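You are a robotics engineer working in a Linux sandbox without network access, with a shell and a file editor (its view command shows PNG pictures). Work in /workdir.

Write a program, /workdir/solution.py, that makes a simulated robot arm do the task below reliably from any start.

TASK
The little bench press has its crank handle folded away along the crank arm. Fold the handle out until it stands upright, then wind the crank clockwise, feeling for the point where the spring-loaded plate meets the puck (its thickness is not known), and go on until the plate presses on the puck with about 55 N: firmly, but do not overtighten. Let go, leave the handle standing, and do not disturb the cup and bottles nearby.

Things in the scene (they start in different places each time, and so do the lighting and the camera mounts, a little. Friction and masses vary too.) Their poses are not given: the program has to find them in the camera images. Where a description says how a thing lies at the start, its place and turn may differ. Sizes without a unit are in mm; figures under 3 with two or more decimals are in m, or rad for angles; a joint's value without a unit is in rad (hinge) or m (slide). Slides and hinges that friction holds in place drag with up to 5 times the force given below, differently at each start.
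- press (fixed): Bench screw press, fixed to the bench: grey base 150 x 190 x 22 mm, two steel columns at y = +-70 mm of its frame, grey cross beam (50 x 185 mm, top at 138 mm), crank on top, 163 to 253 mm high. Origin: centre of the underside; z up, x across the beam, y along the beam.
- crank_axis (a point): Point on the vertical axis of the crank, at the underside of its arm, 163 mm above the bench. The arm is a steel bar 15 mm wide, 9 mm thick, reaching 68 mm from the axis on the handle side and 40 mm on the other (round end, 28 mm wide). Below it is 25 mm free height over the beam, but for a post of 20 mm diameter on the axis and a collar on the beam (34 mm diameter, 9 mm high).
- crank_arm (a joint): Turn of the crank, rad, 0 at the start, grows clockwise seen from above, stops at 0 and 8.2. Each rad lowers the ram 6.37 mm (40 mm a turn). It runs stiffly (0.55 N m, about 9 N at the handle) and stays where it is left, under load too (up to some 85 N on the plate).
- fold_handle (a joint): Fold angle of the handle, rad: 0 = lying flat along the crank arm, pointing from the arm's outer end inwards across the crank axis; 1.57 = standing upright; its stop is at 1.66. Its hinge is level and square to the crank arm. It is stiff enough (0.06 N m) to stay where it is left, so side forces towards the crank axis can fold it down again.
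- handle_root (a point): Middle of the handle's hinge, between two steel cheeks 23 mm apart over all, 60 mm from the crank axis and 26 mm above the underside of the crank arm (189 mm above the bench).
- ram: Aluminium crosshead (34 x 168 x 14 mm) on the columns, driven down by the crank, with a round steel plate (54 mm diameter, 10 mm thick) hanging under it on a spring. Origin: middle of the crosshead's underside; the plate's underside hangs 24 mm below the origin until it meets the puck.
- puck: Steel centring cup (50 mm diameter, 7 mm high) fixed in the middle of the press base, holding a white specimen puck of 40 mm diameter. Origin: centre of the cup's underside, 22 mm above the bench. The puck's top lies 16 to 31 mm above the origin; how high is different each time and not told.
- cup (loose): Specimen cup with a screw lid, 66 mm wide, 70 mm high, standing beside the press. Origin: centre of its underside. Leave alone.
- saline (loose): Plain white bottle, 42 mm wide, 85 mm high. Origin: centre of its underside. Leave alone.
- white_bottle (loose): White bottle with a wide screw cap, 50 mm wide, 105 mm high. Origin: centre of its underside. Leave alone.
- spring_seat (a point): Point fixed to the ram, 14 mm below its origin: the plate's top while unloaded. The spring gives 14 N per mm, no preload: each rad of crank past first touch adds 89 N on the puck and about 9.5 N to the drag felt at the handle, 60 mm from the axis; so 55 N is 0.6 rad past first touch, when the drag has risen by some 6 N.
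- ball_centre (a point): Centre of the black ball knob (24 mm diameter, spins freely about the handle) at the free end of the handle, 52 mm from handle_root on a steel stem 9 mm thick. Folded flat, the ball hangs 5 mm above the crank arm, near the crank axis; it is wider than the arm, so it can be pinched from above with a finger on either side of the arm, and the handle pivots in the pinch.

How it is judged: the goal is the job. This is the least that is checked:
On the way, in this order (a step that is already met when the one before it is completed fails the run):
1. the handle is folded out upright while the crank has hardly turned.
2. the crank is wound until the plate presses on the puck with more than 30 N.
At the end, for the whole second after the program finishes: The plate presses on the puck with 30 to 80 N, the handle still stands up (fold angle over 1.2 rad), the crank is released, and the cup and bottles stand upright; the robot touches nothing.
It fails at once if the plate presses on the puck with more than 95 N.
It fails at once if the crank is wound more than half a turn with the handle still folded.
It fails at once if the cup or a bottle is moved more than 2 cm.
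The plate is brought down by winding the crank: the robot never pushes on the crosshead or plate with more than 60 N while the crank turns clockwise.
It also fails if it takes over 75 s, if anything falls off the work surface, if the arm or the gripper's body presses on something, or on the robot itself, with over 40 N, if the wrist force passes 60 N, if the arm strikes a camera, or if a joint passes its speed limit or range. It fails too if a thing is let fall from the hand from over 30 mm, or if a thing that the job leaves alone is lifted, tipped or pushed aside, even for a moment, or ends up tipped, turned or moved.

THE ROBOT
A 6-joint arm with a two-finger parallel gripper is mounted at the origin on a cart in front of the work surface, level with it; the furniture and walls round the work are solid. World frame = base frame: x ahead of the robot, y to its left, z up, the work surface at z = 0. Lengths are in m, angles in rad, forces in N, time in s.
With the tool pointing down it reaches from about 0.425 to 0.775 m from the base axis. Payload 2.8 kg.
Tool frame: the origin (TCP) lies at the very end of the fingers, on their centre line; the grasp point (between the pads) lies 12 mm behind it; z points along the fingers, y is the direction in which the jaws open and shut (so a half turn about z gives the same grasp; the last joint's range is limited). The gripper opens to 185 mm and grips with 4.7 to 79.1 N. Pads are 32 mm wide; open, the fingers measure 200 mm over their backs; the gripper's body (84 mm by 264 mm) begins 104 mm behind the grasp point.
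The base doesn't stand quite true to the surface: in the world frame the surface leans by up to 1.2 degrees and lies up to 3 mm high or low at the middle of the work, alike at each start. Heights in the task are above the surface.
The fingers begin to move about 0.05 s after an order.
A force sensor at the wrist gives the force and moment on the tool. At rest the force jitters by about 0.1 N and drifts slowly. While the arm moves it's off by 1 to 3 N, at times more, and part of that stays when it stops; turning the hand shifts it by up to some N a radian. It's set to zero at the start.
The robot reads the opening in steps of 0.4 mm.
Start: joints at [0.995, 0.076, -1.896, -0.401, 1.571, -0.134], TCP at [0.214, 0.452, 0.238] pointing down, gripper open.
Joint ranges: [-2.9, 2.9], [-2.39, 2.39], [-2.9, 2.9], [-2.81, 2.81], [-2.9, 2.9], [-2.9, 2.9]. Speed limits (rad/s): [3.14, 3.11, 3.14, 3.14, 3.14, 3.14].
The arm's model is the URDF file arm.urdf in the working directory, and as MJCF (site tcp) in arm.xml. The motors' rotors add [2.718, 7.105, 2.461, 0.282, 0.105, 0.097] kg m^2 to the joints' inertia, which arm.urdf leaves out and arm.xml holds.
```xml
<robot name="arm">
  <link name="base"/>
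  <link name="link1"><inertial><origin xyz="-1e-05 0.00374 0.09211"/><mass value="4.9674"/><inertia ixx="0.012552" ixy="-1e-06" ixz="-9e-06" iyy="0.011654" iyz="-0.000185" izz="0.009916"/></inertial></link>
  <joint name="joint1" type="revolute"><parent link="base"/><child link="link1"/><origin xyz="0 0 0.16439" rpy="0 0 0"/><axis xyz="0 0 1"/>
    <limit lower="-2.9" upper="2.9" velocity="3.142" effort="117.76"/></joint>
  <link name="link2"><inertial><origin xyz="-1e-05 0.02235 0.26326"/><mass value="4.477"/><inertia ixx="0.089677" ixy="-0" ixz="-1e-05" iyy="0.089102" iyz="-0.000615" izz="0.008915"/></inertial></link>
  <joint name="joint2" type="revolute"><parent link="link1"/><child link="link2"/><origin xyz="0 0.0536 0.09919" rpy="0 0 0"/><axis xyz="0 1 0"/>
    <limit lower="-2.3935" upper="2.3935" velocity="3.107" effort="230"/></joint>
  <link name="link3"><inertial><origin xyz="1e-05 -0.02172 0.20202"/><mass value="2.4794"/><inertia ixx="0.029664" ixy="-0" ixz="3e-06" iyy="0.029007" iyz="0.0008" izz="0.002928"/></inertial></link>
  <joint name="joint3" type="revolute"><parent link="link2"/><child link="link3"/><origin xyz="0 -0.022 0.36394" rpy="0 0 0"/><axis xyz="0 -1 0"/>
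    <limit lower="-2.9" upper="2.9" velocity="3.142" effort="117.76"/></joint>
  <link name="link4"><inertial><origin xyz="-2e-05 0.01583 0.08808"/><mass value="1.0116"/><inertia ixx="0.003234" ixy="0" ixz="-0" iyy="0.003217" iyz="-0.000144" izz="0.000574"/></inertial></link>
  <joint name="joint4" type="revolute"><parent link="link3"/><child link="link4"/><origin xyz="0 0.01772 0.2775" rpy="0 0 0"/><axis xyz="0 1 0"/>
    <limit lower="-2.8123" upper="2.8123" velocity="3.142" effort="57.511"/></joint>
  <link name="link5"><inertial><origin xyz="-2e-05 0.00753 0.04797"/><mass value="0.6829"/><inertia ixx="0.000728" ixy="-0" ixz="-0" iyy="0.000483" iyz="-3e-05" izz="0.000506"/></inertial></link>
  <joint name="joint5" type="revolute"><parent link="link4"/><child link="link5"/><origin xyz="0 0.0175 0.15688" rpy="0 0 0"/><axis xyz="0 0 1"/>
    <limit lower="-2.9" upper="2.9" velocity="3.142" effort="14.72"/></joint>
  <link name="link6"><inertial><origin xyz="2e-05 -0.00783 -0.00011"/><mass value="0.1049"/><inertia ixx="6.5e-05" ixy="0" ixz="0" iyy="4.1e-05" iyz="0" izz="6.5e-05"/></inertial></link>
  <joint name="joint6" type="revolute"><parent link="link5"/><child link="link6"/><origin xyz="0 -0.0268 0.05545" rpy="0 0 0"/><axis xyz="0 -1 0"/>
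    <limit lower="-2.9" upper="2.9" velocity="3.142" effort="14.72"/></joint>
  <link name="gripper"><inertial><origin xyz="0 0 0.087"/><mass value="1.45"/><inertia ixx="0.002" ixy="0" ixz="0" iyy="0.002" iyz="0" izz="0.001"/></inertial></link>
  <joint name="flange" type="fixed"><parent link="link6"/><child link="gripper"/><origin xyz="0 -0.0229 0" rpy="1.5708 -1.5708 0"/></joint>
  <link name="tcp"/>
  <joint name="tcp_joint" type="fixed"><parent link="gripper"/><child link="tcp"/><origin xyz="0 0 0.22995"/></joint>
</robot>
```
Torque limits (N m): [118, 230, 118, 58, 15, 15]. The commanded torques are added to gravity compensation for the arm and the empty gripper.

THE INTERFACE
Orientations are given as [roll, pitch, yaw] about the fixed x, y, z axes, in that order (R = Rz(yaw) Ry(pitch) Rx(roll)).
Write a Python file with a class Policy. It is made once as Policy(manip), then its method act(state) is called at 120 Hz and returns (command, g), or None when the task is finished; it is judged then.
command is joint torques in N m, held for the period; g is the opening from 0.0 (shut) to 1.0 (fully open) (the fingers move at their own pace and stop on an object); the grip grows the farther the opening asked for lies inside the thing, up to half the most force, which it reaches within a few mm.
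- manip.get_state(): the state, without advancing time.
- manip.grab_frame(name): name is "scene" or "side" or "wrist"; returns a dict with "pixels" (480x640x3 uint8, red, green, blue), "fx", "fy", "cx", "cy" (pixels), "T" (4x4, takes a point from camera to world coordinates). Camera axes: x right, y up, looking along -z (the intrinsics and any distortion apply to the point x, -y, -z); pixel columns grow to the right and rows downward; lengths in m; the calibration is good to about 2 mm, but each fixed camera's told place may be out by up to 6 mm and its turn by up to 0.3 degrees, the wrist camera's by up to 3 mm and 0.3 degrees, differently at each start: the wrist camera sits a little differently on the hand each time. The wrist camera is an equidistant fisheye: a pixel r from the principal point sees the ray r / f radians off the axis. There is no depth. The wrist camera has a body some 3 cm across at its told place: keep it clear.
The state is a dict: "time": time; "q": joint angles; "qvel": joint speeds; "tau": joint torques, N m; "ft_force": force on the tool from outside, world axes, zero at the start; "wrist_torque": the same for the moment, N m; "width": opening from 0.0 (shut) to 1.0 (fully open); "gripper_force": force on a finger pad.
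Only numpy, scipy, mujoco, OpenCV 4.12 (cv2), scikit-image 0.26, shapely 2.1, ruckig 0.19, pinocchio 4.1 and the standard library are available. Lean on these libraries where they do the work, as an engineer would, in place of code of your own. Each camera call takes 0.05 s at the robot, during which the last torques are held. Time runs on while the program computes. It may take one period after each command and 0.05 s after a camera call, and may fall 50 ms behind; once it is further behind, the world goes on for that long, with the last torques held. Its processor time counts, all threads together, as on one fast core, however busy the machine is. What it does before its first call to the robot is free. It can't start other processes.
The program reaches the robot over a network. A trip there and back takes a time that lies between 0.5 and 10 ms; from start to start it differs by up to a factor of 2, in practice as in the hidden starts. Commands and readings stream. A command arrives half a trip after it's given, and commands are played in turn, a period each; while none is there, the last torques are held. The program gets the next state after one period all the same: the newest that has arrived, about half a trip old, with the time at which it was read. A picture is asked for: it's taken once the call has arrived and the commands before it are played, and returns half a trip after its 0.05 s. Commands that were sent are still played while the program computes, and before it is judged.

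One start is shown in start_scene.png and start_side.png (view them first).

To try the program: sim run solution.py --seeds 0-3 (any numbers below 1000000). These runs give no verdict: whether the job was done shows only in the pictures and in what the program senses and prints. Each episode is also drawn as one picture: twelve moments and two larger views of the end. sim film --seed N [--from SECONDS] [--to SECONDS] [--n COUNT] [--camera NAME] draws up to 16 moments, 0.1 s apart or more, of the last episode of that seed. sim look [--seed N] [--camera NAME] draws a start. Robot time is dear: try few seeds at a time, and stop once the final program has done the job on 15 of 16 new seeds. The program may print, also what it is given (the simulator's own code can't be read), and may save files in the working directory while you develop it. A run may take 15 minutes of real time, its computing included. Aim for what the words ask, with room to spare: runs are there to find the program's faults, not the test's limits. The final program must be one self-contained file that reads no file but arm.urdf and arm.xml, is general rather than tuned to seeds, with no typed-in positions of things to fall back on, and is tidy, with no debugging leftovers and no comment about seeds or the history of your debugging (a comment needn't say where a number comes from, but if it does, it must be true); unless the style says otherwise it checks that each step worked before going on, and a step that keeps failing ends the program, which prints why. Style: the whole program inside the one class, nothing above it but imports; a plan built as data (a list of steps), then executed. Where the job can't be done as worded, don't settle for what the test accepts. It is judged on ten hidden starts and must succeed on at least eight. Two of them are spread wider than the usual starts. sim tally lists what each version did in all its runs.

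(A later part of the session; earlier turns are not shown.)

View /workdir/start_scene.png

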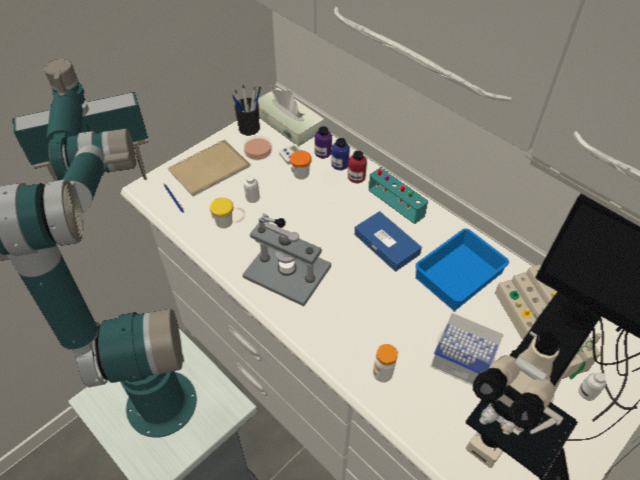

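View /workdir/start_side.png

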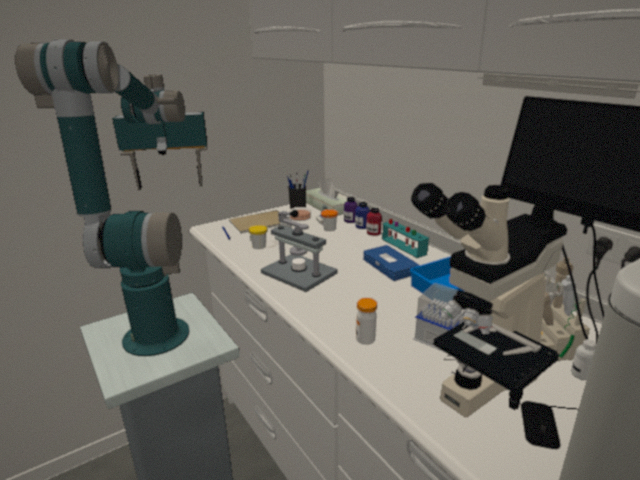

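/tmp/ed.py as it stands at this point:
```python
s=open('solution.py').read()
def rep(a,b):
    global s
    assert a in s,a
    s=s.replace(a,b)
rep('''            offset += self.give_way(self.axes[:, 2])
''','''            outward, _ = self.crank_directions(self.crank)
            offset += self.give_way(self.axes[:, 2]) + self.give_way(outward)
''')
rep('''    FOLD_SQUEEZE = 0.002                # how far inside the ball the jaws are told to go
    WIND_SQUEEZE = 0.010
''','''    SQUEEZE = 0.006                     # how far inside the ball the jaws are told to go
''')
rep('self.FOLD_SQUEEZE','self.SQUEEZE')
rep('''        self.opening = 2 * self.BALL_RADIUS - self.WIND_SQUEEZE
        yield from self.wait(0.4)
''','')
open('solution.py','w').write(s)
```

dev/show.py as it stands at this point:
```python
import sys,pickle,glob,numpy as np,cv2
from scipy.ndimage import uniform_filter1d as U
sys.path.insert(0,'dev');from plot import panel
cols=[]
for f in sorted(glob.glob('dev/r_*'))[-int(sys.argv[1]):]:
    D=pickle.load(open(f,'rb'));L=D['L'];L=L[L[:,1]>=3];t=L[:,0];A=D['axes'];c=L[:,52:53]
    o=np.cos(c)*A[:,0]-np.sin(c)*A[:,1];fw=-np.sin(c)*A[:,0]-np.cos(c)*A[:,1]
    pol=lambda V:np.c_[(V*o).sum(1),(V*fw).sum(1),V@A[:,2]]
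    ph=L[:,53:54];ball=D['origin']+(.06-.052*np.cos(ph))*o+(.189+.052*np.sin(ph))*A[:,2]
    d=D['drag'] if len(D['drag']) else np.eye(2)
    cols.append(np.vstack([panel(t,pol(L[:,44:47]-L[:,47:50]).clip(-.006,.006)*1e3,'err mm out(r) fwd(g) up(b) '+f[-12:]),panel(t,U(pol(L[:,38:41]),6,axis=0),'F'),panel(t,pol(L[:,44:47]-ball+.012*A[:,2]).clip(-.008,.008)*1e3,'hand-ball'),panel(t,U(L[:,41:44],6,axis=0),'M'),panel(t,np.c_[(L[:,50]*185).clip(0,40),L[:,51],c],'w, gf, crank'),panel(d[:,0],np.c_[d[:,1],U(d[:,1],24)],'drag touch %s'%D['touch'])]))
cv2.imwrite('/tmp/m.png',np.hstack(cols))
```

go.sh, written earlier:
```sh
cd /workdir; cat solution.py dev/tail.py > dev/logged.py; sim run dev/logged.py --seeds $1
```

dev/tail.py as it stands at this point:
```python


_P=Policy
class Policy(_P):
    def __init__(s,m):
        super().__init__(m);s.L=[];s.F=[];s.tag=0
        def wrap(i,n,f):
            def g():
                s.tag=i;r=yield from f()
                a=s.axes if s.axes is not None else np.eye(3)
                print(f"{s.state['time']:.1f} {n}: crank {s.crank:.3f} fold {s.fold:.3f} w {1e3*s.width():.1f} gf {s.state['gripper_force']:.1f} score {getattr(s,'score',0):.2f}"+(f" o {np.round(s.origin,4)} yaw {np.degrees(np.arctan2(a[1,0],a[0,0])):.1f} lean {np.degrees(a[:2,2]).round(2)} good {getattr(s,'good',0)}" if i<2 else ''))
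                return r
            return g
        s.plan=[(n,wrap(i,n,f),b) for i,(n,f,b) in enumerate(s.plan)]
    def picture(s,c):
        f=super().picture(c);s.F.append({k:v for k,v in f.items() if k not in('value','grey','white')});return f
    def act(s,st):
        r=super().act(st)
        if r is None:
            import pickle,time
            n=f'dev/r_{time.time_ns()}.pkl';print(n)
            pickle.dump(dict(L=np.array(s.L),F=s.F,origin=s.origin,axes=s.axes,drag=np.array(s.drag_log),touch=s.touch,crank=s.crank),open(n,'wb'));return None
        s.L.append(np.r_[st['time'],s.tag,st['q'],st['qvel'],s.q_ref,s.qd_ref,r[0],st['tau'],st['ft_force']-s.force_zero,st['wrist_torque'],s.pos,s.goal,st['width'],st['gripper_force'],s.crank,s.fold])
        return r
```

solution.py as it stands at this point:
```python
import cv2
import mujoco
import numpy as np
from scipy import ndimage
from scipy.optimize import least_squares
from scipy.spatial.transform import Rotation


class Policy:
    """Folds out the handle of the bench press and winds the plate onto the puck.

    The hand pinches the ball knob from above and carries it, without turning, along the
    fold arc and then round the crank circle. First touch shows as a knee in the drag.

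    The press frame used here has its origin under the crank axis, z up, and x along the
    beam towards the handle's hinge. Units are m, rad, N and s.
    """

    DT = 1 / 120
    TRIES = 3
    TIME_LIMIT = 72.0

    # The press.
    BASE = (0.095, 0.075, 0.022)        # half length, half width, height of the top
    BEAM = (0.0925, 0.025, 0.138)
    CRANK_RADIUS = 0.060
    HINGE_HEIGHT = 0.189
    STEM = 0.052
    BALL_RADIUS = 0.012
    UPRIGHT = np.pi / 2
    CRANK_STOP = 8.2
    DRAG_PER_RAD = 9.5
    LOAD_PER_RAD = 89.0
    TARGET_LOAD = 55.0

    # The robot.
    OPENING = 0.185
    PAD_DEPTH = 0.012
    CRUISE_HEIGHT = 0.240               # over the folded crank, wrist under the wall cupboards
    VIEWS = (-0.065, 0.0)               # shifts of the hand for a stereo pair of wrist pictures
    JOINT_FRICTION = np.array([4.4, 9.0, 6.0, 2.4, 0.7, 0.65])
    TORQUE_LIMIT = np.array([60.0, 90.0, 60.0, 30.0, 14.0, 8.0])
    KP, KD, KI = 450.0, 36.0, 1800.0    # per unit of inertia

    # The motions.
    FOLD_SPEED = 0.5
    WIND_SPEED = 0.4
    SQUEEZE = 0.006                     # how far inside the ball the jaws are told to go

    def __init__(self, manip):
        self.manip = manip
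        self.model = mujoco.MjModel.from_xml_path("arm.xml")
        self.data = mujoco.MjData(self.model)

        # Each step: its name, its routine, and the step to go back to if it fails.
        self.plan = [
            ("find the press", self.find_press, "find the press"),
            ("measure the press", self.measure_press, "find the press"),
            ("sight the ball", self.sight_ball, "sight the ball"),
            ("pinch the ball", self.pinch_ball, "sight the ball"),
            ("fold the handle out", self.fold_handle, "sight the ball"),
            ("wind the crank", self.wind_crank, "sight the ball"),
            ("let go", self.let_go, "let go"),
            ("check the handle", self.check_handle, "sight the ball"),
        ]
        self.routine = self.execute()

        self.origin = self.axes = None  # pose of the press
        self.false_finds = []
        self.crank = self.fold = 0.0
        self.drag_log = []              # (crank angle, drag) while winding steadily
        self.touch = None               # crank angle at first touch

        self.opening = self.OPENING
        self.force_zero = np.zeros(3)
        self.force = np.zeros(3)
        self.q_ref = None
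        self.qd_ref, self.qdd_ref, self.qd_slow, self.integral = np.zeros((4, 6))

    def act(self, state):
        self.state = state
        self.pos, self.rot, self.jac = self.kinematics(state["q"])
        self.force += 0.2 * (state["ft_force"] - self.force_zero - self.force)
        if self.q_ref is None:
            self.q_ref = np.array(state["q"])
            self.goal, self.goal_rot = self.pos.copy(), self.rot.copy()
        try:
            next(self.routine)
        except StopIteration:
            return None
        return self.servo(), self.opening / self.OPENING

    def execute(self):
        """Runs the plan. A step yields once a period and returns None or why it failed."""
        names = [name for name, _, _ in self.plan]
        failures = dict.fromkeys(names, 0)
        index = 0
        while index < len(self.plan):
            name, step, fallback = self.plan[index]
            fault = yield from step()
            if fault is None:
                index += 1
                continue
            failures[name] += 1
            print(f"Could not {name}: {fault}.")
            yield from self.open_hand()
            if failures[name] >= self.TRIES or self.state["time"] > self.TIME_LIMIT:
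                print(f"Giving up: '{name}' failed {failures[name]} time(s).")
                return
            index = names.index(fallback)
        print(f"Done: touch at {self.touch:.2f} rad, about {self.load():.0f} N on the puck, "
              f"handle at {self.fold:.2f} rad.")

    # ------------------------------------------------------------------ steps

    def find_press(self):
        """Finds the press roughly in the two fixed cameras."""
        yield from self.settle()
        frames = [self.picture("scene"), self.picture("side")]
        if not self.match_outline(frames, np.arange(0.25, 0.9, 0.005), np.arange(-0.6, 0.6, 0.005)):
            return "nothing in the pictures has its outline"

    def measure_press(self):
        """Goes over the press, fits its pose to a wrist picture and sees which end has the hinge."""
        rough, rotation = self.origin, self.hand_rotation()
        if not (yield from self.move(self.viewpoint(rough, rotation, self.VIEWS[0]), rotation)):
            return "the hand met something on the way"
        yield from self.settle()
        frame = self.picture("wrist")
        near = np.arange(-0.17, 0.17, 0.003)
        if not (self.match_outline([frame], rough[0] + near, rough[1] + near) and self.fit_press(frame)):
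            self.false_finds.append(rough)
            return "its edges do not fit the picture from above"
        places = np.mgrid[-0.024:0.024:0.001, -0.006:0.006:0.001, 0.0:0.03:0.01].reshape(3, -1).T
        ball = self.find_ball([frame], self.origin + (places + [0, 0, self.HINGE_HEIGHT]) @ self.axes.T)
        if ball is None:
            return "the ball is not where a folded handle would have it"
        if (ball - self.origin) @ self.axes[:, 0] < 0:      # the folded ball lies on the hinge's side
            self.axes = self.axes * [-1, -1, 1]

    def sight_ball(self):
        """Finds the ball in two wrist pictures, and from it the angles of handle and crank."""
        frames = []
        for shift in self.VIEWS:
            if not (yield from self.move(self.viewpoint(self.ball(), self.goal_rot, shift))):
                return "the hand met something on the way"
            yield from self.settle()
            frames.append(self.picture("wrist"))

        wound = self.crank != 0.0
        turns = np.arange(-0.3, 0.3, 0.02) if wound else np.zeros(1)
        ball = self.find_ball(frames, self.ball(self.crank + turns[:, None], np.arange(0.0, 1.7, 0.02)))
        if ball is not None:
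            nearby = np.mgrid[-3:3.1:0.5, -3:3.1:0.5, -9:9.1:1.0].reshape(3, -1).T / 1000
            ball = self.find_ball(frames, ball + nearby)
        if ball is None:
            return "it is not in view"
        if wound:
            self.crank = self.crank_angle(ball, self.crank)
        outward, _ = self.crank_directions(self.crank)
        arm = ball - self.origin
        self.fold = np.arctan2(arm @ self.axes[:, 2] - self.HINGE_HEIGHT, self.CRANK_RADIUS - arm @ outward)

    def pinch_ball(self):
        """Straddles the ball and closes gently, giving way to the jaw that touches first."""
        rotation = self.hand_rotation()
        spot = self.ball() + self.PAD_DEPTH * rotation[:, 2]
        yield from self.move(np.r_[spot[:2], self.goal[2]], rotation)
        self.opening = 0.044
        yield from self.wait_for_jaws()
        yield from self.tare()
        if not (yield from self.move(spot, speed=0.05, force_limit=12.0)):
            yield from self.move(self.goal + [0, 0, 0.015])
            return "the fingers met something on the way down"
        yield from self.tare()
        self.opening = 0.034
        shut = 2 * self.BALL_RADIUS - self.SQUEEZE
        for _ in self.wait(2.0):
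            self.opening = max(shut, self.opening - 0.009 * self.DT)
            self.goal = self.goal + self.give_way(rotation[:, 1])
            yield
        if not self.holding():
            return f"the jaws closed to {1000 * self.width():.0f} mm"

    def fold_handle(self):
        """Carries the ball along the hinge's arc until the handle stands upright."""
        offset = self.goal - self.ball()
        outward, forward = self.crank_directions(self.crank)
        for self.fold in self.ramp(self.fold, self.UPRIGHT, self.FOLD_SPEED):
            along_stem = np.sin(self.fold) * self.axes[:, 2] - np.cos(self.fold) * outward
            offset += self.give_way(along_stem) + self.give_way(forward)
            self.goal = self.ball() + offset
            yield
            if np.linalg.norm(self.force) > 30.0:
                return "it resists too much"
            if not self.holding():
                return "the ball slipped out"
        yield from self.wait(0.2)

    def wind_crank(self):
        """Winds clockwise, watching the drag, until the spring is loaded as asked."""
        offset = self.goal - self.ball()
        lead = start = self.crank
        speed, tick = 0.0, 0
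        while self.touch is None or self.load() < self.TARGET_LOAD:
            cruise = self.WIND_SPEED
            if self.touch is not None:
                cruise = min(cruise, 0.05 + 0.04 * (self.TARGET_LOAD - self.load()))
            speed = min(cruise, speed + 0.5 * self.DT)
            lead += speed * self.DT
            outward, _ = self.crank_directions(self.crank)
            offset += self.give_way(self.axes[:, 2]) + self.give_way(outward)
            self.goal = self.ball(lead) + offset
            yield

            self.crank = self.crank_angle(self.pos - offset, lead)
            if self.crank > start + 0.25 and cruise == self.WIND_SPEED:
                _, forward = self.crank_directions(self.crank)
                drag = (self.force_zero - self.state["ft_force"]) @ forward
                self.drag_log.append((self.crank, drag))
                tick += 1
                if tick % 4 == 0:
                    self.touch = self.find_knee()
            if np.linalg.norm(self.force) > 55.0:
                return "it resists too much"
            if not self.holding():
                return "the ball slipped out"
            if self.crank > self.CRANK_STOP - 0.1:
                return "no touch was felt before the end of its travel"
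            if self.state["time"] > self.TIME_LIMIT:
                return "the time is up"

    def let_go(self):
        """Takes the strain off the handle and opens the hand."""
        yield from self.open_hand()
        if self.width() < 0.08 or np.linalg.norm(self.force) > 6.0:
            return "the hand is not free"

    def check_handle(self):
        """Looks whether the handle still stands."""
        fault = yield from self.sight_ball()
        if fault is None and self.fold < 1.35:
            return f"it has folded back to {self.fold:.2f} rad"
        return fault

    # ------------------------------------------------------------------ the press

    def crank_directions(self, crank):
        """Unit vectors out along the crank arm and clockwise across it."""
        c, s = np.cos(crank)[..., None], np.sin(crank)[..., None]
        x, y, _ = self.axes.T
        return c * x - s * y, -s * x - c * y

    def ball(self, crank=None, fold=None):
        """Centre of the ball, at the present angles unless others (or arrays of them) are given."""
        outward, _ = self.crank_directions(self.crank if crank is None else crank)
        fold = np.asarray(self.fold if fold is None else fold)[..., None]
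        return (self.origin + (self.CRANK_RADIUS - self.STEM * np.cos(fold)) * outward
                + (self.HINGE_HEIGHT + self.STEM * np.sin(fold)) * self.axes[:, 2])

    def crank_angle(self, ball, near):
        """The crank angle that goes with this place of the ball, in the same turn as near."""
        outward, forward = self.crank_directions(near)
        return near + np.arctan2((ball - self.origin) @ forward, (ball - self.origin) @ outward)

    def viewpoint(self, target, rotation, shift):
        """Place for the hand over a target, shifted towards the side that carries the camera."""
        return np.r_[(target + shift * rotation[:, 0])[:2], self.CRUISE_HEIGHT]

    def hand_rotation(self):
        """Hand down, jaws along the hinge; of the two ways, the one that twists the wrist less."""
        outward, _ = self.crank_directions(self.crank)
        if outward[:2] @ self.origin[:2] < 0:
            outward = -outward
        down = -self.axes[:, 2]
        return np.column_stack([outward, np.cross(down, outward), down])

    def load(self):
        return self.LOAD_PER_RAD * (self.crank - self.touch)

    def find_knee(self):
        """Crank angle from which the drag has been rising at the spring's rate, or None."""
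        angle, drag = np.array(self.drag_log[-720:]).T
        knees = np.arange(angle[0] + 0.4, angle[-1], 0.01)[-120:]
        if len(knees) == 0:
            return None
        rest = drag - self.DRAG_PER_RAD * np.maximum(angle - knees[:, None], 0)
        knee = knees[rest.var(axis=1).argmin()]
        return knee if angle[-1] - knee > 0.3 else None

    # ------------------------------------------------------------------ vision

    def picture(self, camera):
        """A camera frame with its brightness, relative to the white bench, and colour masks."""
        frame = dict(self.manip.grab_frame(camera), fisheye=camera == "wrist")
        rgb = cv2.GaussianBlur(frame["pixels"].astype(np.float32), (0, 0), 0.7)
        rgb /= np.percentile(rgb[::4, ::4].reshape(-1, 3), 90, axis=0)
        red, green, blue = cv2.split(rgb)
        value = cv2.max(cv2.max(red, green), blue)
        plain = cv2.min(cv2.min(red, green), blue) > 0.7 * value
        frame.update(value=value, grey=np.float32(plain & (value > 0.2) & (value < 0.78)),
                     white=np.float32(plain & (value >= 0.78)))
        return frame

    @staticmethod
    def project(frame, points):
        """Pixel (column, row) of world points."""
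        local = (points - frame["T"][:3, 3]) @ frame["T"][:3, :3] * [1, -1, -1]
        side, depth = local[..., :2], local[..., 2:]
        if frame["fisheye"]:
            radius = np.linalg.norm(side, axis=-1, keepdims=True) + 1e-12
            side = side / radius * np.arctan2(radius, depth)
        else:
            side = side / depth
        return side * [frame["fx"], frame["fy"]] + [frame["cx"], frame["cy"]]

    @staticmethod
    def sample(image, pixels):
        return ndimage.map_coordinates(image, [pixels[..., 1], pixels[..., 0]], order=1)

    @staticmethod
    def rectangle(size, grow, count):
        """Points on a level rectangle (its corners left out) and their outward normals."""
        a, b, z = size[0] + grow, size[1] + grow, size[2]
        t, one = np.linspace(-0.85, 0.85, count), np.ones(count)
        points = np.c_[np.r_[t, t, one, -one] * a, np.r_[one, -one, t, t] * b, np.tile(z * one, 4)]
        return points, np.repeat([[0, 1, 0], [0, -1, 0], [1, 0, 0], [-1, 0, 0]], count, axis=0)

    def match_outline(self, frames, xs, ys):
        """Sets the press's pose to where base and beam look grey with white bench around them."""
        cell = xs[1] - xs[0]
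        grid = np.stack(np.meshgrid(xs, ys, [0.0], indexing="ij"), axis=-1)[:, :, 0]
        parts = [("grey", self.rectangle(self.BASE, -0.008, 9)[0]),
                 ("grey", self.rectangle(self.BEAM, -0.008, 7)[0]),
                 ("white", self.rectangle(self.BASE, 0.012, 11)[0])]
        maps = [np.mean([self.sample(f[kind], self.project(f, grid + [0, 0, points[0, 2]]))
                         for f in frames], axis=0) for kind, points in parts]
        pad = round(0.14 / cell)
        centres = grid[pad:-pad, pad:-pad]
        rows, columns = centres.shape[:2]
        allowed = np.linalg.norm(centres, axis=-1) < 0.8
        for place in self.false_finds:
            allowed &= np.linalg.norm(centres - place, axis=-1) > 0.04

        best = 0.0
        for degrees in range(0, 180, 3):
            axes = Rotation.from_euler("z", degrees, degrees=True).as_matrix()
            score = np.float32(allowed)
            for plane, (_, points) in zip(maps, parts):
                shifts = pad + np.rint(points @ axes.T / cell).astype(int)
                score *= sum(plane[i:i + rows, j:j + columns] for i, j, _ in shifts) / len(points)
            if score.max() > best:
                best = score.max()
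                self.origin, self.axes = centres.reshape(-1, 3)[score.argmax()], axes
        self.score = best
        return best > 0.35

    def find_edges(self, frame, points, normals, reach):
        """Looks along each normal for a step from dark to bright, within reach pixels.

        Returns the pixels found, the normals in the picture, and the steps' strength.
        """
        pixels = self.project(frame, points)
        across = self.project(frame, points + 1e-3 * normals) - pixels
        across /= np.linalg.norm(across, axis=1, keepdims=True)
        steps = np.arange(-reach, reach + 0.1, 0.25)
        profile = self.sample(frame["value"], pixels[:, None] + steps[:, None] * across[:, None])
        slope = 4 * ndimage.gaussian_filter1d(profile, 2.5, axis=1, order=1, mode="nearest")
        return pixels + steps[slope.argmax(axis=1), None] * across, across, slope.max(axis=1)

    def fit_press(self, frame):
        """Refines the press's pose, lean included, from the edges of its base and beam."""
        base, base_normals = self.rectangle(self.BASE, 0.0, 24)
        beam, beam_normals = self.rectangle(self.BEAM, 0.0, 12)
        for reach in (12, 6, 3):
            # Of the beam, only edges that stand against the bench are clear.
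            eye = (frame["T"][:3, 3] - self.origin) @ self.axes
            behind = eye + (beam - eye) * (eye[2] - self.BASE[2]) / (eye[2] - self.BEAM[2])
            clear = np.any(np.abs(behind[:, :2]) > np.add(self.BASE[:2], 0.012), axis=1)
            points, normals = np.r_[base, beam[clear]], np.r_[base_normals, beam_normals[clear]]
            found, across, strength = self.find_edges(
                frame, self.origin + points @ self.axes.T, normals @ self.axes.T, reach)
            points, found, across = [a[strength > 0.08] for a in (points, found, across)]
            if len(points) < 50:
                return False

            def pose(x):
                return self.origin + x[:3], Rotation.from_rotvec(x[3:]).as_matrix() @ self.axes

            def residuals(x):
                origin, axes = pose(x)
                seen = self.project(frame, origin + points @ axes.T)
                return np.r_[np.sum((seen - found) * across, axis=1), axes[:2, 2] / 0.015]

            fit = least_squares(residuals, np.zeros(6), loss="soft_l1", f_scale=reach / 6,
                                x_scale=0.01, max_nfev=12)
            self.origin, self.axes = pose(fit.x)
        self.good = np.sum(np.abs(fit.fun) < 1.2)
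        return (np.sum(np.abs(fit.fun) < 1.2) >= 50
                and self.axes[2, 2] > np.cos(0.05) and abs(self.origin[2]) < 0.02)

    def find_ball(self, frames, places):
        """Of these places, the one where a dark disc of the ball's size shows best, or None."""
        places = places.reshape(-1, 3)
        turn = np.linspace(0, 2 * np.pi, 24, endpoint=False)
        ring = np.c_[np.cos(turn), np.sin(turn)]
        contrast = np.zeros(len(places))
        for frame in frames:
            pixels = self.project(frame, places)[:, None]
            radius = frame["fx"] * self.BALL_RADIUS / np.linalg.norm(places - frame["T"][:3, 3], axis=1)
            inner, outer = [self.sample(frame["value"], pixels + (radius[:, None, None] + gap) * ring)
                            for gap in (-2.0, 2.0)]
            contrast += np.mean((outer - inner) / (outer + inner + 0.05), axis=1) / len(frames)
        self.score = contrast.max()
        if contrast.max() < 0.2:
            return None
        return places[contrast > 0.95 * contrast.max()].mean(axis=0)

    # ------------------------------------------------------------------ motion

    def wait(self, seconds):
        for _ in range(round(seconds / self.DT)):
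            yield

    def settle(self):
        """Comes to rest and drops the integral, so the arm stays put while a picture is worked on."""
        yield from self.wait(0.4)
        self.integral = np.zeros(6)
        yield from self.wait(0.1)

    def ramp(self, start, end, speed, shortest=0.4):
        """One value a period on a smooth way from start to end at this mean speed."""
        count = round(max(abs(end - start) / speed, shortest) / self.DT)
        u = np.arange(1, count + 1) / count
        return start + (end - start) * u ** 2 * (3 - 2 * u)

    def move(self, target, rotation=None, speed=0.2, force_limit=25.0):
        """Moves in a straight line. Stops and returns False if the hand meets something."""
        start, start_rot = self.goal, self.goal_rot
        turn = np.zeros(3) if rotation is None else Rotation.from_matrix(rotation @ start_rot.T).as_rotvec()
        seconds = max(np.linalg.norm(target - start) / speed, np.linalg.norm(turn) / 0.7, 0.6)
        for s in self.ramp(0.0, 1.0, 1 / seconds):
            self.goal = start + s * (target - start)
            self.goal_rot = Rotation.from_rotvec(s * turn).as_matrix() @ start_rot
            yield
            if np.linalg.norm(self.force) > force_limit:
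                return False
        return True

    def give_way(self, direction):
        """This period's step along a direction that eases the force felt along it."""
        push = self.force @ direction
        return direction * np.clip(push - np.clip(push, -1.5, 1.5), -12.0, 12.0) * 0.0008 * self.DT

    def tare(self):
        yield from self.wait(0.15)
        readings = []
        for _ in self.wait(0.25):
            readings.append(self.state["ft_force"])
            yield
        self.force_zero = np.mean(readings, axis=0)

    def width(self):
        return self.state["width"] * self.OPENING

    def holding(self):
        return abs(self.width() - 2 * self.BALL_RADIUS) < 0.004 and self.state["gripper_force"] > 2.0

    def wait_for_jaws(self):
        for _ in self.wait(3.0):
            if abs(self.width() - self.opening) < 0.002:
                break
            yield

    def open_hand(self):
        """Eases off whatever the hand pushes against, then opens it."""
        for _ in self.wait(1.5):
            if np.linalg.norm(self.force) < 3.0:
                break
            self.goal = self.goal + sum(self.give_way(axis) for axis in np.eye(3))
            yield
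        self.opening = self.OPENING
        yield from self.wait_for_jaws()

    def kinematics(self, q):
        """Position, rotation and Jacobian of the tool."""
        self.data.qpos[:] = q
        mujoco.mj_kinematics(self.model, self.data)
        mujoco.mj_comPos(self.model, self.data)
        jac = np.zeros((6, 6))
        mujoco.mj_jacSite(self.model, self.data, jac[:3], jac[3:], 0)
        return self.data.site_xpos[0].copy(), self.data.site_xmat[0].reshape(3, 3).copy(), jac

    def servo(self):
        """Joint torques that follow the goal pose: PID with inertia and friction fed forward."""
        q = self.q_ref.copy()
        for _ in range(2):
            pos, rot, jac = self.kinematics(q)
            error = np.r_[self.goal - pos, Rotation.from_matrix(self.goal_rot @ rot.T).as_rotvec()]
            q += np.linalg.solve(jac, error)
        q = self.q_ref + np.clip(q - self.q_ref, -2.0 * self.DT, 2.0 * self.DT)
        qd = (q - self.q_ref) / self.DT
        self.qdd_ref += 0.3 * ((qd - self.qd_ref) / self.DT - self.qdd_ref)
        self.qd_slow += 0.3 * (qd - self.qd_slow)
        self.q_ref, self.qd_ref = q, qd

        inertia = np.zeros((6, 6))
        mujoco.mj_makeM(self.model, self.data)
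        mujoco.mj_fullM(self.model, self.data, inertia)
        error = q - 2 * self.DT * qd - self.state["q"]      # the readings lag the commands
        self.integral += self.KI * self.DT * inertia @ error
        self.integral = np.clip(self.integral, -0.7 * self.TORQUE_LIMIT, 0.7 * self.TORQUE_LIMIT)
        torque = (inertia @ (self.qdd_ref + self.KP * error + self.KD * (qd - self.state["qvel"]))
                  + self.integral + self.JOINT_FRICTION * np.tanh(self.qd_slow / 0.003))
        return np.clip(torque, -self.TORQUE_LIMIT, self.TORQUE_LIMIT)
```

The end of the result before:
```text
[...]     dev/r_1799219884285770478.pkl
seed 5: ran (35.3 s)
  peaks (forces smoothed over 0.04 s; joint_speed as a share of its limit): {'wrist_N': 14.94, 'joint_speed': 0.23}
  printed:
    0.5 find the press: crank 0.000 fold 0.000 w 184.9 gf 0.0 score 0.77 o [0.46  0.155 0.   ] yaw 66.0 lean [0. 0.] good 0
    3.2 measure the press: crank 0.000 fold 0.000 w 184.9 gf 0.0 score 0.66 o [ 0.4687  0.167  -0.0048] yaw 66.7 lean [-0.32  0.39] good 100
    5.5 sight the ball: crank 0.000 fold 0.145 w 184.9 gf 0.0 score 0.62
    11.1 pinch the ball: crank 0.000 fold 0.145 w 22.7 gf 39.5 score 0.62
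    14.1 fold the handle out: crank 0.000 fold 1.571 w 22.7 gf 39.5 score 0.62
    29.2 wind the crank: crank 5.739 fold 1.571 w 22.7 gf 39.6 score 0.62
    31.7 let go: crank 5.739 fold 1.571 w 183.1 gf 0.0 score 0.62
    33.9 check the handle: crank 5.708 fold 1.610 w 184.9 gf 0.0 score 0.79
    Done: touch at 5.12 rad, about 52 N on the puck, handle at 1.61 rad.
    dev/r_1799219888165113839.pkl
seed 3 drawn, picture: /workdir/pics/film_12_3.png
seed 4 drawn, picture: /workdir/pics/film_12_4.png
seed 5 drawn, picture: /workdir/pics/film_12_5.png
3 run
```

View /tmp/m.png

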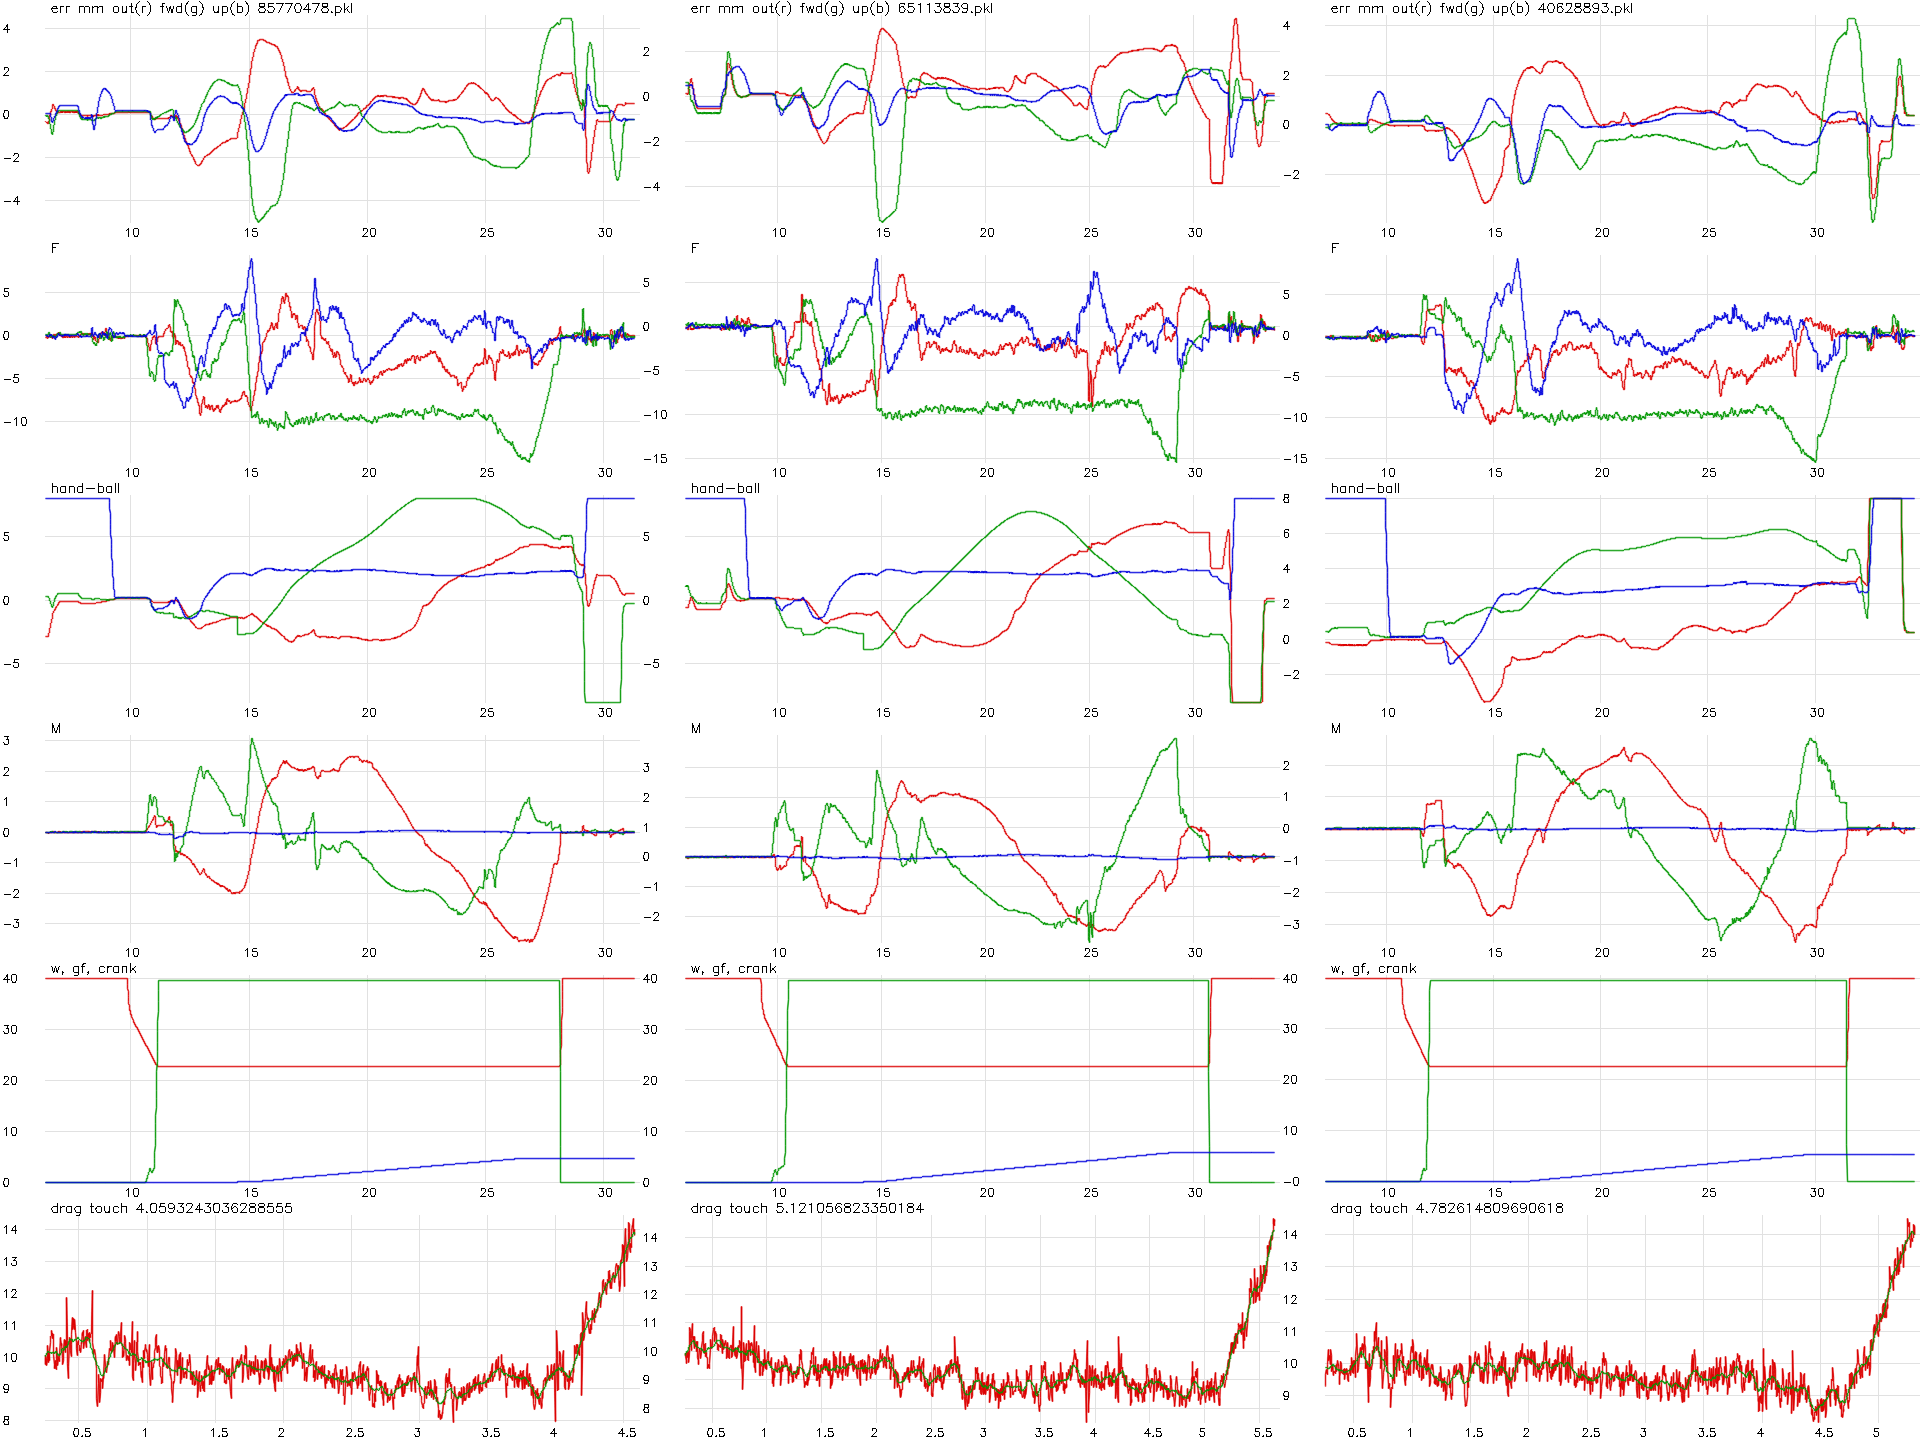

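```bash
cd /workdir; cat > /tmp/ed.py <<'E'
s=open('solution.py').read()
def rep(a,b):
    global s
    assert a in s,a
    s=s.replace(a,b)
def cut(a,b,new):
    global s
    i=s.index(a);j=s.index(b,i);s=s[:i]+new+s[j:]
rep('''            offset += self.give_way(self.axes[:, 2]) + self.give_way(outward)
''','''            self.fold = np.clip(self.fold + self.give_way(outward) @ outward / self.STEM, 1.45, 1.70)
            offset += self.give_way(self.axes[:, 2])
''')
rep('''        yield from self.wait(0.2)

    def wind_crank''','''        yield from self.wait(0.3)
        if np.linalg.norm(self.pos - self.ball() - gripped_at) > 0.008:
            return "the hand did not reach the top of the arc"

    def wind_crank''')
rep('''        offset = self.goal - self.ball()
        outward, forward = self.crank_directions(self.crank)
''','''        gripped_at = self.goal - self.ball()
        offset = gripped_at.copy()
        outward, forward = self.crank_directions(self.crank)
''')
cut('    def hand_rotation','    def load','''    def hand_rotation(self):
        """Hand down, jaws along the hinge. Of the two ways round, this takes the one that keeps
        the last joint well inside its range, with some preference for the way the hand is now."""
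        outward, _ = self.crank_directions(self.crank)
        preferred = 1.5 * self.origin / np.linalg.norm(self.origin) + self.goal_rot[:, 0]
        if outward @ preferred < 0:
            outward = -outward
        down = -self.axes[:, 2]
        return np.column_stack([outward, np.cross(down, outward), down])

''')
rep('''        rough, rotation = self.origin, self.hand_rotation()
        if not (yield from self.move(self.viewpoint(rough, rotation, self.VIEWS[0]), rotation)):''','''        rough, rough_axes, rotation = self.origin, self.axes, self.hand_rotation()
        shift = self.VIEWS[0] + 0.03 * self.failures["measure the press"]       # a new view each try
        if not (yield from self.move(self.viewpoint(rough, rotation, shift), rotation)):''')
rep('''            self.false_finds.append(rough)
''','''            self.origin, self.axes = rough, rough_axes
''')
rep('''        for place in self.false_finds:
            allowed &= np.linalg.norm(centres - place, axis=-1) > 0.04
''','')
rep('''        self.false_finds = []
''','')
rep('allowed = np.linalg.norm','in_reach = np.linalg.norm');rep('np.float32(allowed)','np.float32(in_reach)')
rep('self.measure_press, "find the press"','self.measure_press, "measure the press"')
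rep('''        self.routine = self.execute()
''','''        self.failures = {name: 0 for name, _, _ in self.plan}
        self.routine = self.execute()
''')
rep('''        failures = dict.fromkeys(names, 0)
''','')
rep('''            failures[name] += 1''','''            self.failures[name] += 1''')
rep('if failures[name]','if self.failures[name]');rep('{failures[name]}','{self.failures[name]}')
rep('self.pos, self.rot, self.jac = self.kinematics','self.pos, rot, _ = self.kinematics')
rep('self.pos.copy(), self.rot.copy()','self.pos.copy(), rot')
rep('TIME_LIMIT = 72.0','TIME_LIMIT = 68.0')
rep('        self.score = best\n','');rep('        self.score = contrast.max()\n','');rep('        self.good = np.sum(np.abs(fit.fun) < 1.2)\n','')
rep('''                _, forward = self.crank_directions(self.crank)
                drag = (self.force_zero - self.state["ft_force"]) @ forward
                self.drag_log.append((self.crank, drag))
                tick += 1
                if tick % 4 == 0:
''','''                _, forward = self.crank_directions(self.crank)
                drag = (self.force_zero - self.state["ft_force"]) @ forward
                self.drag_log.append((self.crank, drag))
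                if len(self.drag_log) % 4 == 0:
''')
rep('speed, tick = 0.0, 0','speed = 0.0')
open('solution.py','w').write(s)
s=open('dev/tail.py').read()
s=s.replace(" score {getattr(s,'score',0):.2f}","").replace(" good {getattr(s,'good',0)}","").replace('''if i<2 else ''))''','''if i==1 else '')) if i in(1,2,5,7) else None''')
open('dev/tail.py','w').write(s)
E
python /tmp/ed.py; bash dev/go.sh 6-8; python dev/show.py 3
```

View /tmp/m.png

```text
seed 6: ran (38.12 s)
  peaks (forces smoothed over 0.04 s; joint_speed as a share of its limit): {'wrist_N': 15.24, 'joint_speed': 0.27}
  printed:
    4.4 measure the press: crank 0.000 fold 0.000 w 184.9 gf 0.0 o [ 0.5293 -0.0811  0.0008] yaw 73.2 lean [-0.15  0.45]
    6.7 sight the ball: crank 0.000 fold 0.055 w 184.9 gf 0.0
    32.4 wind the crank: crank 6.418 fold 1.585 w 22.7 gf 39.6
    36.8 check the handle: crank 6.391 fold 1.560 w 184.9 gf 0.0
    Done: touch at 5.80 rad, about 53 N on the puck, handle at 1.56 rad.
    dev/r_1799220072241320759.pkl
seed 7: ran (33.05 s)
  peaks (forces smoothed over 0.04 s; joint_speed as a share of its limit): {'wrist_N': 15.42, 'joint_speed': 0.24}
  printed:
    3.8 measure the press: crank 0.000 fold 0.000 w 184.9 gf 0.0 o [ 0.5108  0.0344 -0.002 ] yaw 42.2 lean [-0.25  0.39]
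    6.1 sight the ball: crank 0.000 fold 0.310 w 184.9 gf 0.0
    27.6 wind the crank: crank 5.070 fold 1.571 w 22.7 gf 39.5
    31.7 check the handle: crank 4.992 fold 1.596 w 184.9 gf 0.0
    Done: touch at 4.45 rad, about 48 N on the puck, handle at 1.60 rad.
    dev/r_1799220067878954560.pkl
seed 8: ran (34.93 s)
  peaks (forces smoothed over 0.04 s; joint_speed as a share of its limit): {'wrist_N': 15.35, 'joint_speed': 0.37}
  printed:
    3.6 measure the press: crank 0.000 fold 0.000 w 184.9 gf 0.0 o [ 0.4135  0.0862 -0.0029] yaw 98.4 lean [-0.46  0.44]
    5.9 sight the ball: crank 0.000 fold 0.104 w 184.9 gf 0.0
    29.2 wind the crank: crank 5.525 fold 1.586 w 22.7 gf 39.5
    33.6 check the handle: crank 5.467 fold 1.583 w 184.9 gf 0.0
    Done: touch at 4.91 rad, about 50 N on the puck, handle at 1.58 rad.
    dev/r_1799220071978613388.pkl
seed 6 drawn, picture: /workdir/pics/film_15_6.png
seed 7 drawn, picture: /workdir/pics/film_15_7.png
seed 8 drawn, picture: /workdir/pics/film_15_8.png
3 run
```

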